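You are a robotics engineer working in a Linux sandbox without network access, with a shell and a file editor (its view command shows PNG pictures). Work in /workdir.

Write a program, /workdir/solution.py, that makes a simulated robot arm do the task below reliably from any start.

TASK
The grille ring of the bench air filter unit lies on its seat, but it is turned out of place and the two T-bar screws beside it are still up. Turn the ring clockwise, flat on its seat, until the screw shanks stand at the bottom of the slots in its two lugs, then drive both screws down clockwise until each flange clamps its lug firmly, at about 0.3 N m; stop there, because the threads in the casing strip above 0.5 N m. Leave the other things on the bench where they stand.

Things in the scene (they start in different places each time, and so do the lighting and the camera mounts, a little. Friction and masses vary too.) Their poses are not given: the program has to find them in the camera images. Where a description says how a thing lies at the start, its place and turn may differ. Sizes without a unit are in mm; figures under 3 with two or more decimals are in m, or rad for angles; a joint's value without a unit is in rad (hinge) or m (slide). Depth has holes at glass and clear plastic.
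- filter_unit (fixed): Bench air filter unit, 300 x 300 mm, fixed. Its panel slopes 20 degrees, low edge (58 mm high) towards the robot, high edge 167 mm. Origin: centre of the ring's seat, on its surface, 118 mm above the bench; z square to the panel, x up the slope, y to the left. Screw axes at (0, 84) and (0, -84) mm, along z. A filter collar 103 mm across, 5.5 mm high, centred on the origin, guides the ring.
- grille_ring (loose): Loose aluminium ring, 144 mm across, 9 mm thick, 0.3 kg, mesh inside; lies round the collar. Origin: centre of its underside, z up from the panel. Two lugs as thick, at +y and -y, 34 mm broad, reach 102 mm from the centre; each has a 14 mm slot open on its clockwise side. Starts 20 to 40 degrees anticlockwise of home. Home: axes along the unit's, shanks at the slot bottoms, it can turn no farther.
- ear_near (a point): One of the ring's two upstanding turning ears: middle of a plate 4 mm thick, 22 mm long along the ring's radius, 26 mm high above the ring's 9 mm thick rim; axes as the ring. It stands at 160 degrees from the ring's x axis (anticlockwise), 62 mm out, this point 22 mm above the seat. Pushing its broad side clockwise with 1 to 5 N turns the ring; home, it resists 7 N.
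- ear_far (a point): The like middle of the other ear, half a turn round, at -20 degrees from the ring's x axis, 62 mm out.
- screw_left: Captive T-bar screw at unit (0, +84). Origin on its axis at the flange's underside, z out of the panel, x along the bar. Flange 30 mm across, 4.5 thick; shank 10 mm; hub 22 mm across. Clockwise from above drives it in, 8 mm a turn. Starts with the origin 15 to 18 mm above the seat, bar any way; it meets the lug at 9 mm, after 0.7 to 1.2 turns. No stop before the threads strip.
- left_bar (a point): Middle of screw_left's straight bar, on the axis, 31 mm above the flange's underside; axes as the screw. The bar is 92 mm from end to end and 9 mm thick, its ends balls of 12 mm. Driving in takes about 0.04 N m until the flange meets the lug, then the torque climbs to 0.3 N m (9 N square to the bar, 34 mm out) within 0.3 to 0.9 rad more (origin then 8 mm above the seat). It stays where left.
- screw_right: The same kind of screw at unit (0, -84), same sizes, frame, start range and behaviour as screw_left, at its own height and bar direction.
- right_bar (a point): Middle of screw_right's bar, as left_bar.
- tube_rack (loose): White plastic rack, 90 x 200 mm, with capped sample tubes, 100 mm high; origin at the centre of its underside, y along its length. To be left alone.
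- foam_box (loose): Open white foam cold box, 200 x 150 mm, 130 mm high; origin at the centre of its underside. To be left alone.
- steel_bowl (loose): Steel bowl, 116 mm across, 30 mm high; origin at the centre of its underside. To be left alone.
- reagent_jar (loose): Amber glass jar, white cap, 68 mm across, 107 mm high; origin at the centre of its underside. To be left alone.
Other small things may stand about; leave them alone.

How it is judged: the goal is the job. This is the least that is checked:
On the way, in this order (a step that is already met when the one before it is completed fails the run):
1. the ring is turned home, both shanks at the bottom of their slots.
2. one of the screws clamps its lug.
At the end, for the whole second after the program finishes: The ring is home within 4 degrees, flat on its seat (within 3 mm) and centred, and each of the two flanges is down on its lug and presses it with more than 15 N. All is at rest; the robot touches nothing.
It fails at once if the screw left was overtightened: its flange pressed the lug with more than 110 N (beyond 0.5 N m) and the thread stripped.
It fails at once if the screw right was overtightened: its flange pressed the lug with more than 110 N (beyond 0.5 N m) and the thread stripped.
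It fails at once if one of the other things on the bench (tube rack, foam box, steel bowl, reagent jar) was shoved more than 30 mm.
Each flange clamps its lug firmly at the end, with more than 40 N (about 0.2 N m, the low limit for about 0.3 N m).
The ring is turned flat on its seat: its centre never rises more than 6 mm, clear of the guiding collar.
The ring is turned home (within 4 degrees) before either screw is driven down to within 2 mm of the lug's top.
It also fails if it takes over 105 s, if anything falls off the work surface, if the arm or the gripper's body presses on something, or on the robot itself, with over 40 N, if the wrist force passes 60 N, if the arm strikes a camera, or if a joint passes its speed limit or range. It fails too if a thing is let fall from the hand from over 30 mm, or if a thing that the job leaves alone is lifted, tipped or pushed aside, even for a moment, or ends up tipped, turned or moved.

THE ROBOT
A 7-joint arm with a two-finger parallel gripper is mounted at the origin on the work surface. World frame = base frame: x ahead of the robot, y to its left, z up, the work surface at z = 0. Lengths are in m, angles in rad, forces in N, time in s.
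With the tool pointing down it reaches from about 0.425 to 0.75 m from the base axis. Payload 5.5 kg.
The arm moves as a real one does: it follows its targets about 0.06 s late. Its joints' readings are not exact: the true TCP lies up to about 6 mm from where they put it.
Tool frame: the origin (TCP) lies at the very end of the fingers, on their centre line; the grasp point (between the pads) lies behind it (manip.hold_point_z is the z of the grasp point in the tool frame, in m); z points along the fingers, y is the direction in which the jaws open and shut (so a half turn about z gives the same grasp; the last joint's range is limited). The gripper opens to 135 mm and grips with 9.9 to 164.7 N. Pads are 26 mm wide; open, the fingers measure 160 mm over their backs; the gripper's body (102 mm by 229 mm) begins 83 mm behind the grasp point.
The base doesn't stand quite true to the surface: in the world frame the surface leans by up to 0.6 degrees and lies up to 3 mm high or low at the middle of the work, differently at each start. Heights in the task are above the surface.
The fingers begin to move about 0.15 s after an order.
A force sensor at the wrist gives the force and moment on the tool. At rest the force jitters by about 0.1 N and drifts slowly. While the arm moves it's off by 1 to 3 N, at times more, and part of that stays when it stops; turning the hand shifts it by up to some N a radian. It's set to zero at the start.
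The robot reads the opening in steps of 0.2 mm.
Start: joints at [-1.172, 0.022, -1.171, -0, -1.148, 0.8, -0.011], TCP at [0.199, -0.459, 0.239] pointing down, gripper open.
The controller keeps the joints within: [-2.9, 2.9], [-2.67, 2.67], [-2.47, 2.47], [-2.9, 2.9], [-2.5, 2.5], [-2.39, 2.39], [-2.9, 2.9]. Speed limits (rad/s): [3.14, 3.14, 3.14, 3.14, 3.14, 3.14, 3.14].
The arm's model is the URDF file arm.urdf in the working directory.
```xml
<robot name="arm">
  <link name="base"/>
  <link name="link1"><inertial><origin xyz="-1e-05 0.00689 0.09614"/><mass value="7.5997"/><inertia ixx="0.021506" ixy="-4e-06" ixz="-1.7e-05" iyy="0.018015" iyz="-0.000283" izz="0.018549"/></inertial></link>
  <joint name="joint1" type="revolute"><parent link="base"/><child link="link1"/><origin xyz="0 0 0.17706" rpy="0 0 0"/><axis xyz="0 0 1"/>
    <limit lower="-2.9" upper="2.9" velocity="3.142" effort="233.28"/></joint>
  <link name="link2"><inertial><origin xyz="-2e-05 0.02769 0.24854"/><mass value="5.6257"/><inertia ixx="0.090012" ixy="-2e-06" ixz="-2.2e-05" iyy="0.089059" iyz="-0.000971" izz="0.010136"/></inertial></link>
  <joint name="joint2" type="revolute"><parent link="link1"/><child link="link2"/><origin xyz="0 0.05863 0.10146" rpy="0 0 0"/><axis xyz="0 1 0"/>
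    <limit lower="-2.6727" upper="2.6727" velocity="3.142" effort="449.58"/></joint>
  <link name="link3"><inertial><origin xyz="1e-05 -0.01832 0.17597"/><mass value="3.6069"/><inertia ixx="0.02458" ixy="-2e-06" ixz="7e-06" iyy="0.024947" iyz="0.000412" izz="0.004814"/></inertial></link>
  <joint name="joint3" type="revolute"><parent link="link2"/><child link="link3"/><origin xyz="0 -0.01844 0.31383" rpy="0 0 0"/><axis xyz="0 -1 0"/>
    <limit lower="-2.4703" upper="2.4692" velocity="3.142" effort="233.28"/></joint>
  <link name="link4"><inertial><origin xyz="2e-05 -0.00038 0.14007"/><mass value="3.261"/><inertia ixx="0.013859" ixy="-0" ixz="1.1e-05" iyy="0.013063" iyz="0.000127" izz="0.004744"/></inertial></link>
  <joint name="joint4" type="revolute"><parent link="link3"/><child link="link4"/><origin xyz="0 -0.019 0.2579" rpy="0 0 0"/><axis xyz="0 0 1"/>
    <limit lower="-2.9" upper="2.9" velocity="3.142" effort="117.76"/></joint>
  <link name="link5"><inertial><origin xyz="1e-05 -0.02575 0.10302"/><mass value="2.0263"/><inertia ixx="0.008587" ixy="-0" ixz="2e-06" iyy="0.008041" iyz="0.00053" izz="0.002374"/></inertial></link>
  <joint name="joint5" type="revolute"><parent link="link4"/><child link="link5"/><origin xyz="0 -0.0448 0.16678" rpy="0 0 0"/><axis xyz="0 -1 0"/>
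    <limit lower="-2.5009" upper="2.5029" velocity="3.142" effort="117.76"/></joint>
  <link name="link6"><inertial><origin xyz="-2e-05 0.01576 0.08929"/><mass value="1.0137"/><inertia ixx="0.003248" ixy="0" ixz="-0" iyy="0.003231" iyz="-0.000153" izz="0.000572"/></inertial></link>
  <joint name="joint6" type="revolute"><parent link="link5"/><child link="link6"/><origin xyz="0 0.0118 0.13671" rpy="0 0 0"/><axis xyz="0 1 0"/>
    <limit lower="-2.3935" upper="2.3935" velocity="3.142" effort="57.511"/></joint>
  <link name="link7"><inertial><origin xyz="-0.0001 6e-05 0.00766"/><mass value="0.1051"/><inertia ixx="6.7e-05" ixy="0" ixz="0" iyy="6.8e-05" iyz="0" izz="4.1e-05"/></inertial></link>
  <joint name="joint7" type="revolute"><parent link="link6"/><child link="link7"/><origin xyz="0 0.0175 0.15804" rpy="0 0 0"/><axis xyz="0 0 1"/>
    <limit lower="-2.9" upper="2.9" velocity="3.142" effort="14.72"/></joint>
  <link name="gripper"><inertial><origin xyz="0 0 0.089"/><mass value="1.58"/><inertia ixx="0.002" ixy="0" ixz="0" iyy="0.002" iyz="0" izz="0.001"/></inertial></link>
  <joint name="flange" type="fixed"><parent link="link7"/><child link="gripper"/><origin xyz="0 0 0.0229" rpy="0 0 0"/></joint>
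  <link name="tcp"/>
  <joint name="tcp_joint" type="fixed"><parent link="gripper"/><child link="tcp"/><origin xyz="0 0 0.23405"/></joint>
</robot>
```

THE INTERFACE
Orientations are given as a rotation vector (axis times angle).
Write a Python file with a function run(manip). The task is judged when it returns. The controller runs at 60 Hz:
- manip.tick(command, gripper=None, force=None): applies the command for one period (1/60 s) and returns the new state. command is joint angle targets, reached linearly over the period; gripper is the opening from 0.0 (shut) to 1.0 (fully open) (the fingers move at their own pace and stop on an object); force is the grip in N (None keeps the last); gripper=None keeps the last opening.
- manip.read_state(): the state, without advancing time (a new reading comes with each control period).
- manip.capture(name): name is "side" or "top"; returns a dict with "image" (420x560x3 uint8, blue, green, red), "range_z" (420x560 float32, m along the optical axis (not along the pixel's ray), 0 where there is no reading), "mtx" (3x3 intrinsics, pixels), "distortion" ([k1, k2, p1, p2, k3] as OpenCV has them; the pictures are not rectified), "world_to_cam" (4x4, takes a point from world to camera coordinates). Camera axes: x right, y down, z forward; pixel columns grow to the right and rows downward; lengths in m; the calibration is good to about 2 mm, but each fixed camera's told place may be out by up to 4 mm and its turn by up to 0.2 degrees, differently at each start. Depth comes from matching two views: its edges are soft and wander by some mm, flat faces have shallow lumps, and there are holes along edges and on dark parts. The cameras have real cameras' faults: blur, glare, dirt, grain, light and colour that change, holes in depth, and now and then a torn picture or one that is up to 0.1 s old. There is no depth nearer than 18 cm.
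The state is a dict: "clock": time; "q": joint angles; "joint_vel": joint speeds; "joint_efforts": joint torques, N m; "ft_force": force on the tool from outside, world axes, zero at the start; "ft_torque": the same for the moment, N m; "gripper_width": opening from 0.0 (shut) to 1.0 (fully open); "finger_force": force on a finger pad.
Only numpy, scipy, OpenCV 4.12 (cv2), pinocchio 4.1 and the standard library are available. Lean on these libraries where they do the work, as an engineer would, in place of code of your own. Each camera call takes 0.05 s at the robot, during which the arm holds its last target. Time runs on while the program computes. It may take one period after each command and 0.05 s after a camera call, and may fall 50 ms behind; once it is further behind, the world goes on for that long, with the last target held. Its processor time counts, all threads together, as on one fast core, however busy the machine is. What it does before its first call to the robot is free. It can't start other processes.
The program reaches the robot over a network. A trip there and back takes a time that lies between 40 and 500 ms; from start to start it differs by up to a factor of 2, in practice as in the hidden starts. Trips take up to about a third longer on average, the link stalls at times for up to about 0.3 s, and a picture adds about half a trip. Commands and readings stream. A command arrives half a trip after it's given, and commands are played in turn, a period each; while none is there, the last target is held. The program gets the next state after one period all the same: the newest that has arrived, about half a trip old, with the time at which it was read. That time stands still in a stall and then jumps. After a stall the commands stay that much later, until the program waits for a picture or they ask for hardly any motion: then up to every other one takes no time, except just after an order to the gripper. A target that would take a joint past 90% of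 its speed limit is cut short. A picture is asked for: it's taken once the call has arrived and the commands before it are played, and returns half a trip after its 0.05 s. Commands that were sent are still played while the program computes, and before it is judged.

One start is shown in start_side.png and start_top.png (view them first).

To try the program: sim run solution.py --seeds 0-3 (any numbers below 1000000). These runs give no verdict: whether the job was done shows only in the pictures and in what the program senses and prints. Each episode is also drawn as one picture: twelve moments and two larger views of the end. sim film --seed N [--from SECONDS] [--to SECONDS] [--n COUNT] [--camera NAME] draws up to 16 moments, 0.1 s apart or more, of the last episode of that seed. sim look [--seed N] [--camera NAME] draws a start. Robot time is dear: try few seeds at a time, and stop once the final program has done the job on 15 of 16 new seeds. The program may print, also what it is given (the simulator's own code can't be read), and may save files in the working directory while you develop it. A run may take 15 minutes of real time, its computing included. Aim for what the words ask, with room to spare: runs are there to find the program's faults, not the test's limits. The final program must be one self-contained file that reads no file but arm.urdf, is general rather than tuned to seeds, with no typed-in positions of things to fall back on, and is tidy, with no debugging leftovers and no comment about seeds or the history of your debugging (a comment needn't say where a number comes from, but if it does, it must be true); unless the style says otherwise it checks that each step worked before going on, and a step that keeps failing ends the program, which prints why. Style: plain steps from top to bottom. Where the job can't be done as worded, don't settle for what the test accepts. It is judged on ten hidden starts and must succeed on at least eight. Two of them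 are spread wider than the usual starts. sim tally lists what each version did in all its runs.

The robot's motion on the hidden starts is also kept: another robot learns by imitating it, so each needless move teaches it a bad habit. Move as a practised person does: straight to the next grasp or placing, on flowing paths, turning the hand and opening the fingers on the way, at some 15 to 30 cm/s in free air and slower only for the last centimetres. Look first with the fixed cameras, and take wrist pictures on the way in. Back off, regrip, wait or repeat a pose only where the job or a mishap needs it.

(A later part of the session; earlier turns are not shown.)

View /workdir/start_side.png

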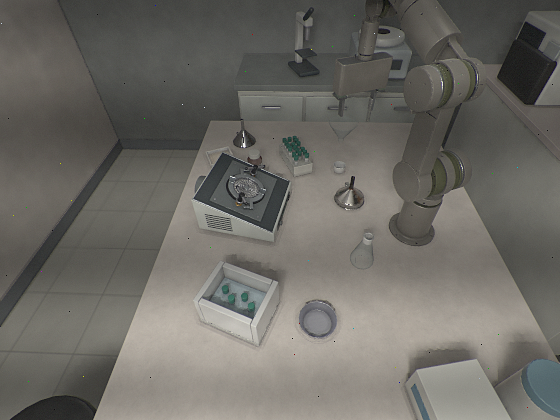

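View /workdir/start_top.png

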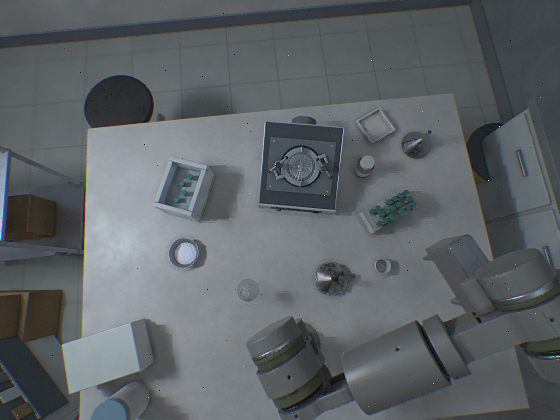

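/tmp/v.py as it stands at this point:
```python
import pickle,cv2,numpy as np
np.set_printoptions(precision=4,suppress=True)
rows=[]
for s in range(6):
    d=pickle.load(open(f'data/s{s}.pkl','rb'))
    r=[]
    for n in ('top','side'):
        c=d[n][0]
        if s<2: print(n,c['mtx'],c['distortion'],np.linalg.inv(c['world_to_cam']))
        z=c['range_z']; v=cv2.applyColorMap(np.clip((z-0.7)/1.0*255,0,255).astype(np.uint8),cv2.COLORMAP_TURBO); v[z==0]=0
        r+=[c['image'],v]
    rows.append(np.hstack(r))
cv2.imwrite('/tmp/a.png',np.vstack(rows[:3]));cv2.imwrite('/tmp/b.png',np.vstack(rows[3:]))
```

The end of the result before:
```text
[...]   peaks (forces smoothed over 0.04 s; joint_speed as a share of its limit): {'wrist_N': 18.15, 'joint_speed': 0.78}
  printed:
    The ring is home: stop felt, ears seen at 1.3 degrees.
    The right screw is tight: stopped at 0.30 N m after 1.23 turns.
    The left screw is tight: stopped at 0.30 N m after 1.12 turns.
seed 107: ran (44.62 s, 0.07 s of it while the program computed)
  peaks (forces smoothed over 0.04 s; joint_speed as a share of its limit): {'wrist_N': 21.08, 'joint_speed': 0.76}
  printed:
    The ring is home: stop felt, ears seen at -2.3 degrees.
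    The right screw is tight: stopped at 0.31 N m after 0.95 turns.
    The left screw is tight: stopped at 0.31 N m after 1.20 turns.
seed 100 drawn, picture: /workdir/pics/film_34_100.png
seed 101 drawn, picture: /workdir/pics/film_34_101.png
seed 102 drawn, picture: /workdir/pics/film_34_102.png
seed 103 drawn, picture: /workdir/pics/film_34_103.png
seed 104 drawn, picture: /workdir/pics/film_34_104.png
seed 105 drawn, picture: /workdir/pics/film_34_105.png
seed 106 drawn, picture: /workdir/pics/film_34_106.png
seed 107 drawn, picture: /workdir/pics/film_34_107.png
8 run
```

```bash
cd /workdir; sim run solution.py --seeds 108-115 | grep -v drawn; sim tally solution.py; python3 - <<'E'
import cv2,glob,numpy as np
T=[]
for s in range(100,116):
    im=cv2.imread(glob.glob(f'/workdir/pics/film_*_{s}.png')[0]); c=cv2.resize(im[775:1065,770:1070],None,fx=1.6,fy=1.6,interpolation=cv2.INTER_CUBIC)
    cv2.putText(c,str(s),(5,20),0,.7,(0,255,255),2); T.append(c)
cv2.imwrite('/tmp/a.png',np.vstack([np.hstack(T[i:i+4]) for i in range(0,16,4)]))
E
```

View /tmp/a.png

```text
seed 108: ran (42.0 s, 0.07 s of it while the program computed)
  peaks (forces smoothed over 0.04 s; joint_speed as a share of its limit): {'wrist_N': 15.88, 'joint_speed': 0.76}
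  printed:
    The ring is home: stop felt, ears seen at -2.3 degrees.
    The right screw is tight: stopped at 0.31 N m after 1.02 turns.
    The left screw is tight: stopped at 0.31 N m after 1.09 turns.
seed 109: ran (42.58 s, 0.06 s of it while the program computed)
  peaks (forces smoothed over 0.04 s; joint_speed as a share of its limit): {'wrist_N': 15.95, 'joint_speed': 0.76}
  printed:
    The ring is home: stop felt, ears seen at 2.7 degrees.
    The right screw is tight: stopped at 0.31 N m after 0.87 turns.
    The left screw is tight: stopped at 0.31 N m after 1.06 turns.
seed 110: ran (44.2 s, 0.07 s of it while the program computed)
  peaks (forces smoothed over 0.04 s; joint_speed as a share of its limit): {'wrist_N': 15.66, 'joint_speed': 0.76}
  printed:
    The ring is home: stop felt, ears seen at -0.0 degrees.
    The right screw is tight: stopped at 0.30 N m after 1.09 turns.
    The left screw is tight: stopped at 0.32 N m after 1.22 turns.
seed 111: ran (47.22 s, 0.07 s of it while the program computed)
  peaks (forces smoothed over 0.04 s; joint_speed as a share of its limit): {'wrist_N': 16.38, 'joint_speed': 0.76}
  printed:
    The ring is home: stop felt, ears seen at 0.0 degrees.
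    The right screw is tight: stopped at 0.30 N m after 1.19 turns.
    The left screw is tight: stopped at 0.30 N m after 1.16 turns.
seed 112: ran (44.76 s, 0.07 s of it while the program computed)
  peaks (forces smoothed over 0.04 s; joint_speed as a share of its limit): {'wrist_N': 15.1, 'joint_speed': 0.78}
  printed:
    The ring is home: stop felt, ears seen at 0.5 degrees.
    The right screw is tight: stopped at 0.29 N m after 0.98 turns.
    The left screw is tight: stopped at 0.30 N m after 1.13 turns.
seed 113: ran (43.69 s, 0.07 s of it while the program computed)
  peaks (forces smoothed over 0.04 s; joint_speed as a share of its limit): {'wrist_N': 20.31, 'joint_speed': 0.76}
  printed:
    The ring is home: stop felt, ears seen at -0.3 degrees.
    The right screw is tight: stopped at 0.30 N m after 0.97 turns.
    The left screw is tight: stopped at 0.30 N m after 1.26 turns.
seed 114: ran (45.08 s, 0.07 s of it while the program computed)
  peaks (forces smoothed over 0.04 s; joint_speed as a share of its limit): {'wrist_N': 15.43, 'joint_speed': 0.76}
  printed:
    The ring is home: stop felt, ears seen at -0.1 degrees.
    The right screw is tight: stopped at 0.30 N m after 1.22 turns.
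    The left screw is tight: stopped at 0.30 N m after 0.92 turns.
seed 115: ran (42.27 s, 0.07 s of it while the program computed)
  peaks (forces smoothed over 0.04 s; joint_speed as a share of its limit): {'wrist_N': 16.26, 'joint_speed': 0.76}
  printed:
    The ring is home: stop felt, ears seen at -1.3 degrees.
    The right screw is tight: stopped at 0.30 N m after 1.08 turns.
    The left screw is tight: stopped at 0.30 N m after 1.18 turns.
8 run
version 1, cap.py: 6 runs, on seeds 0-5; peak wrist force 0 N, highest fall 0 mm, largest shift of a thing to be left alone 0 mm
version 2, t1.py: 1 runs, on seeds 0; peak wrist force 28 N, highest fall 0 mm, largest shift of a thing to be left alone 0 mm
version 3, dev.py: 2 runs, on seeds 0-1; peak wrist force 23 N, highest fall 2 mm, largest shift of a thing to be left alone 0 mm
version 4, dev.py: 2 runs, on seeds 0-1; peak wrist force 43 N, highest fall 0 mm, largest shift of a thing to be left alone 0 mm
version 5, dev.py: 2 runs, on seeds 0-1; peak wrist force 15 N, highest fall 0 mm, largest shift of a thing to be left alone 0 mm
version 6, dev.py: 3 runs, on seeds 2-4; peak wrist force 20 N, highest fall 0 mm, largest shift of a thing to be left alone 0 mm
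version 7, dev.py: 4 runs, on seeds 2,5-7; peak wrist force 22 N, highest fall 0 mm, largest shift of a thing to be left alone 0 mm
version 8, dev.py: 4 runs, on seeds 8-11; peak wrist force 20 N, highest fall 0 mm, largest shift of a thing to be left alone 0 mm
version 9, dev.py: 2 runs, on seeds 10,12; peak wrist force 19 N, highest fall 0 mm, largest shift of a thing to be left alone 0 mm
version 10, solution.py as it stands: 16 runs, on seeds 100-115; peak wrist force 21 N, highest fall 0 mm, largest shift of a thing to be left alone 0 mm
```

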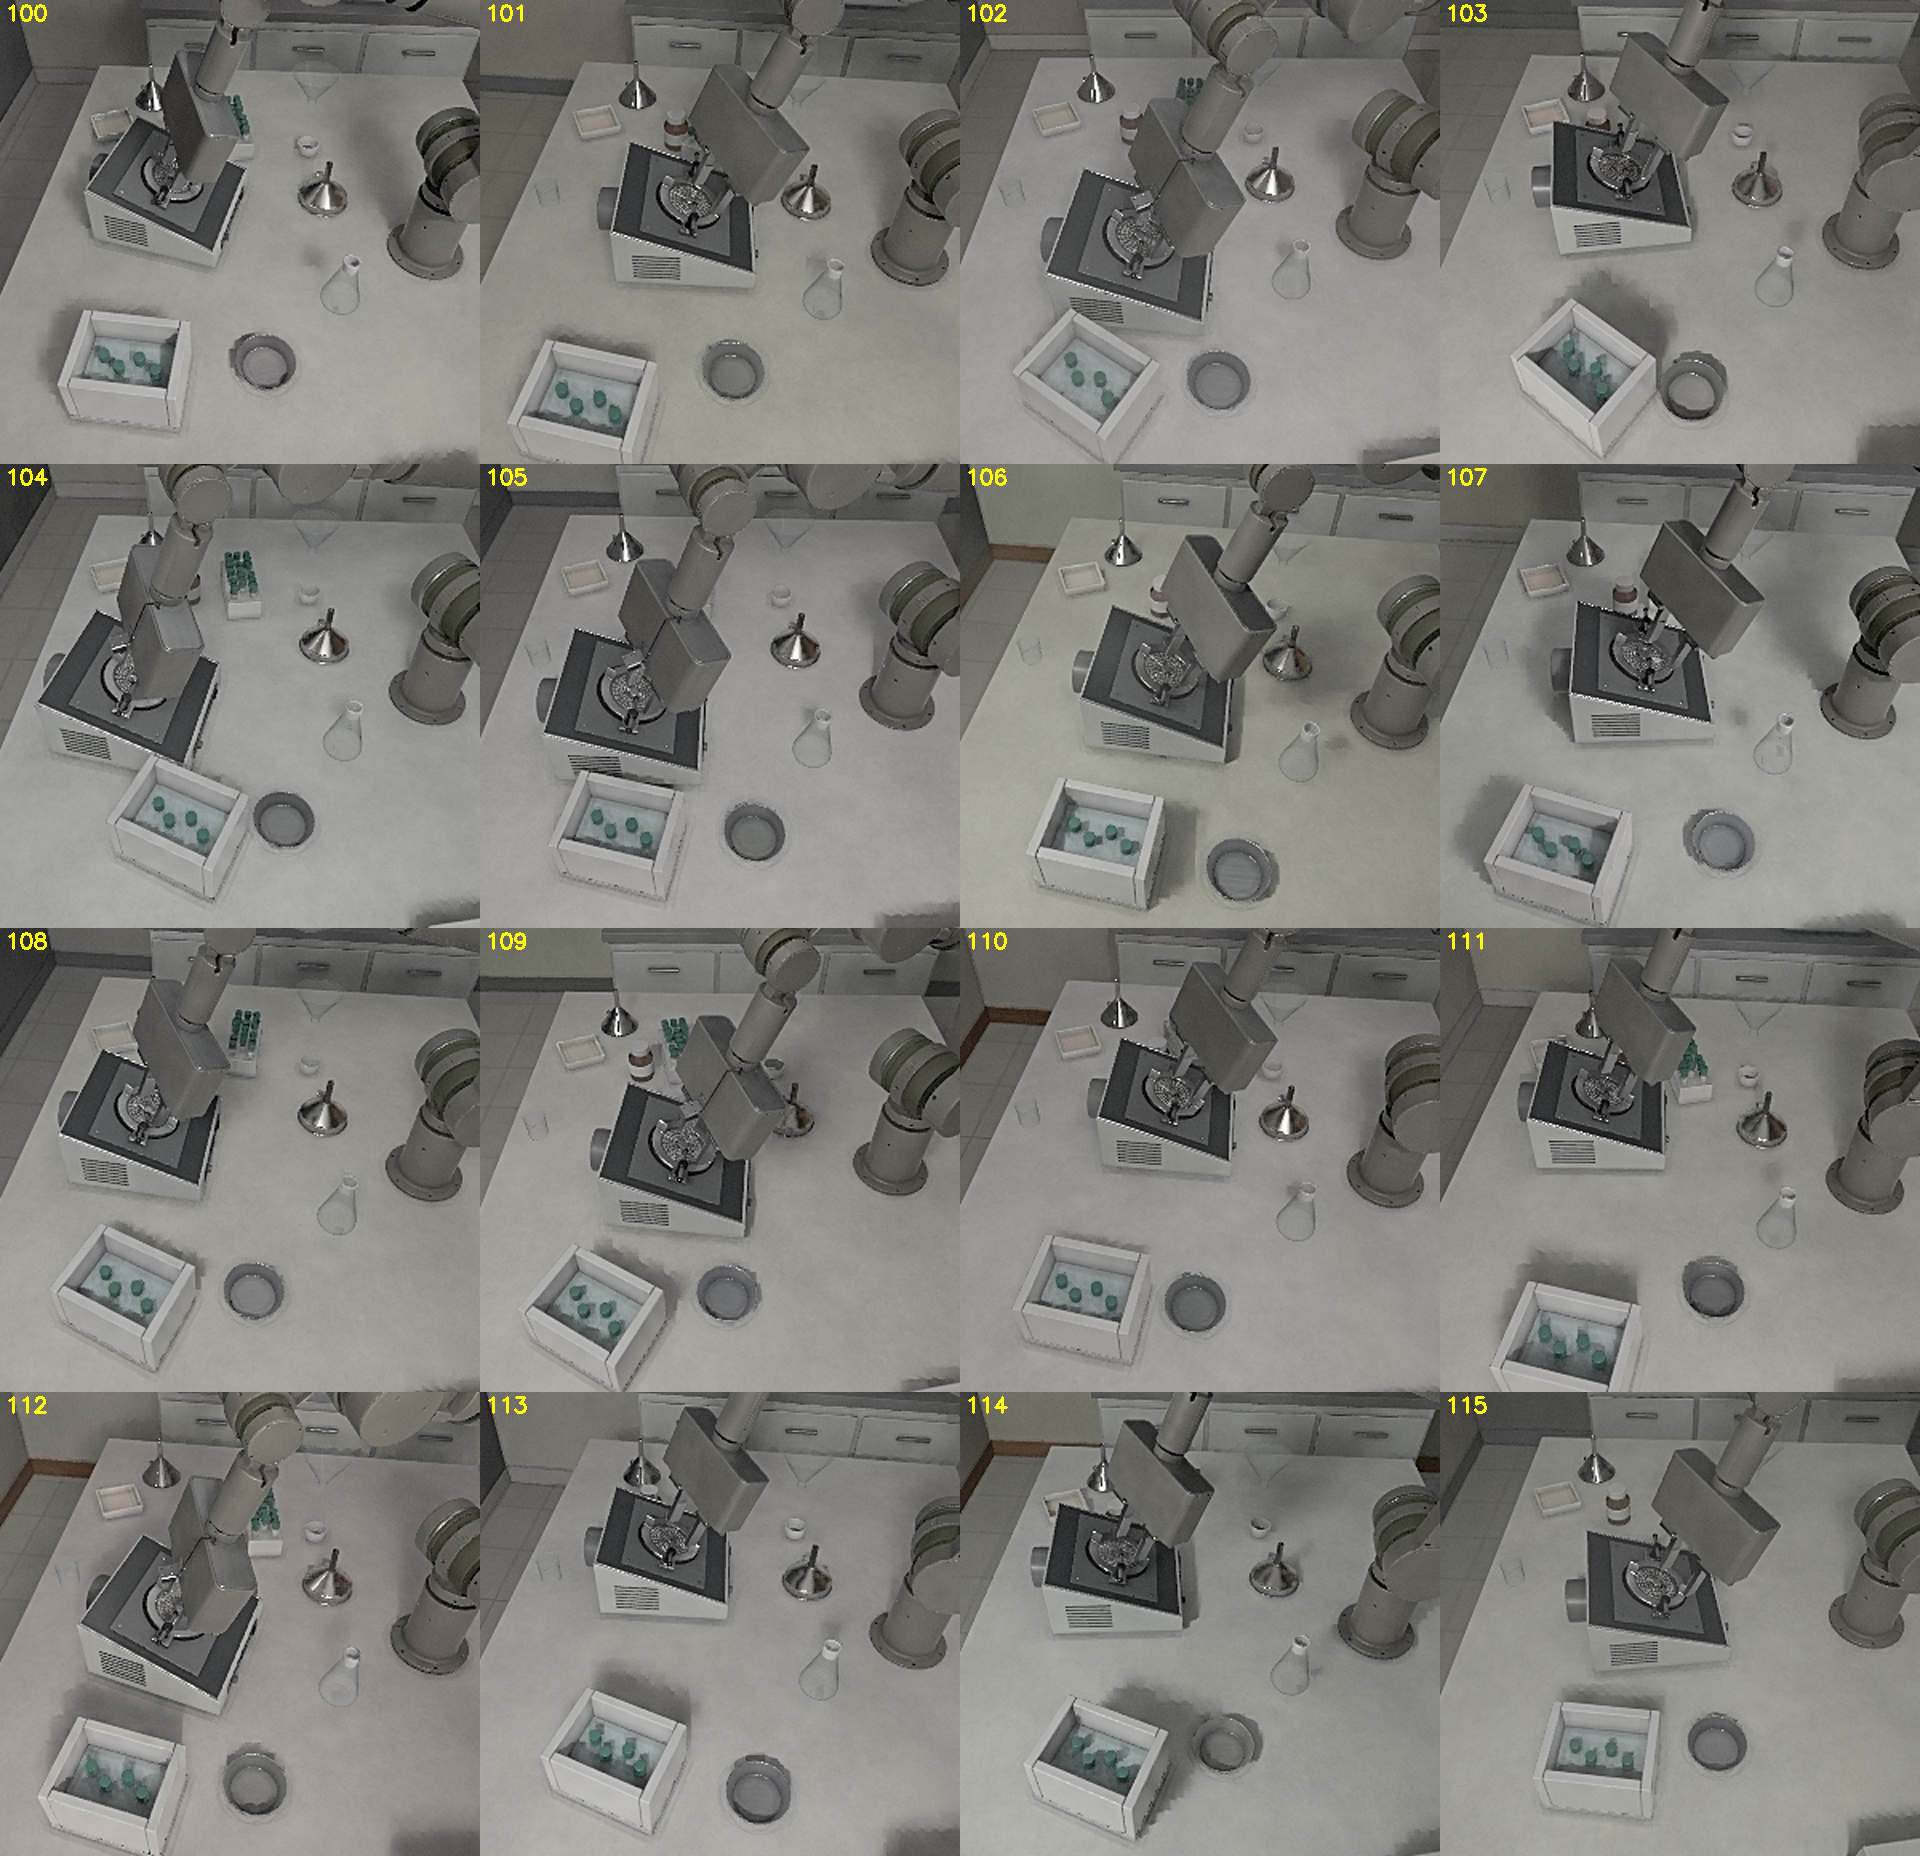

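```bash
cd /workdir; mkdir -p /tmp/scratch; mv cap.py vis.py armpart.py exp1.py t1.py dev.py devtail.py probe.py data /tmp/scratch/; rm -rf __pycache__; ls; sim tally solution.py | tail -1; tail -58 solution.py
```

```text
arm.urdf
pics
solution.py
start_side.png
start_top.png
version 10, solution.py as it stands: 16 runs, on seeds 100-115; peak wrist force 21 N, highest fall 0 mm, largest shift of a thing to be left alone 0 mm
    while True:
        stroke, torque = turn_stroke(arm, axis, max(0.0, FREE_TURN - turned), torque)
        turned += stroke
        if torque > TORQUE - TORQUE_BAND:
            break
        if turned > MOST_TURN:
            raise Failure(f"the {name} screw does not clamp")
        swing_back(arm, axis)
        turned -= REGRIP_GAP
    if turned < FREE_TURN:
        raise Failure(f"the {name} screw jammed before its flange could reach the lug")
    print(f"The {name} screw is tight: stopped at {torque:.2f} N m after {turned / (2 * np.pi):.2f} turns.")
    return axis.centre


# ---------------------------------------------------------------- the job

def do_job(manip):
    model = pin.buildModelFromUrdf("arm.urdf")

    # 1. Find the unit, the ring and the bars.
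    scene = look(manip)
    arm = Arm(manip, model, scene.unit)

    # 2. Push the ring home, go to the right screw, and check the ring from there.
    ring = scene.ring
    for attempt in range(TRIES):
        arm.hop(ear_pose(ring), EAR_OPENING, release=ENTRY_OPENING if attempt else None)
        shift = push_ring(arm, ring)
        centre = SCREWS["right"] if shift is None else SCREWS["right"] + shift
        arm.hop(bar_pose(arm, centre, scene.bars["right"]), ENTRY_OPENING, release=LEAVE_OPENING)
        seen = look_at_ears(manip, scene.unit_from_side)
        if shift is not None and (seen is None or seen < HOME_TOLERANCE):
            ears = "hidden" if seen is None else f"seen at {np.degrees(seen):.1f} degrees"
            print(f"The ring is home: stop felt, ears {ears}.")
            break
        if seen is None:
            raise Failure("the ring's stop was not felt, and its ears cannot be seen")
        ring = max(seen, 0.0)
    else:
        raise Failure(f"the ring does not come to its stop (seen {np.degrees(ring):.0f} degrees from home)")

    # 3. Tighten the right screw. Its axis, as felt, shows how far the cameras and the arm disagree.
    shift = drive_screw(arm, "right", scene.bars["right"], spread=0.006) - SCREWS["right"]

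    # 4. Tighten the left screw.
    arm.hop(bar_pose(arm, SCREWS["left"] + shift, scene.bars["left"]), ENTRY_OPENING, release=ENTRY_OPENING)
    drive_screw(arm, "left", scene.bars["left"], spread=0.003)

    # 5. Let go and rise clear.
    arm.glide([(UP * (HOVER + 0.02 - arm.pose[2]), 0.25, 0.9)], [(0, ENTRY_OPENING)])


def run(manip):
    try:
        do_job(manip)
    except Failure as failure:
        print(f"Stopped: {failure}.")
```

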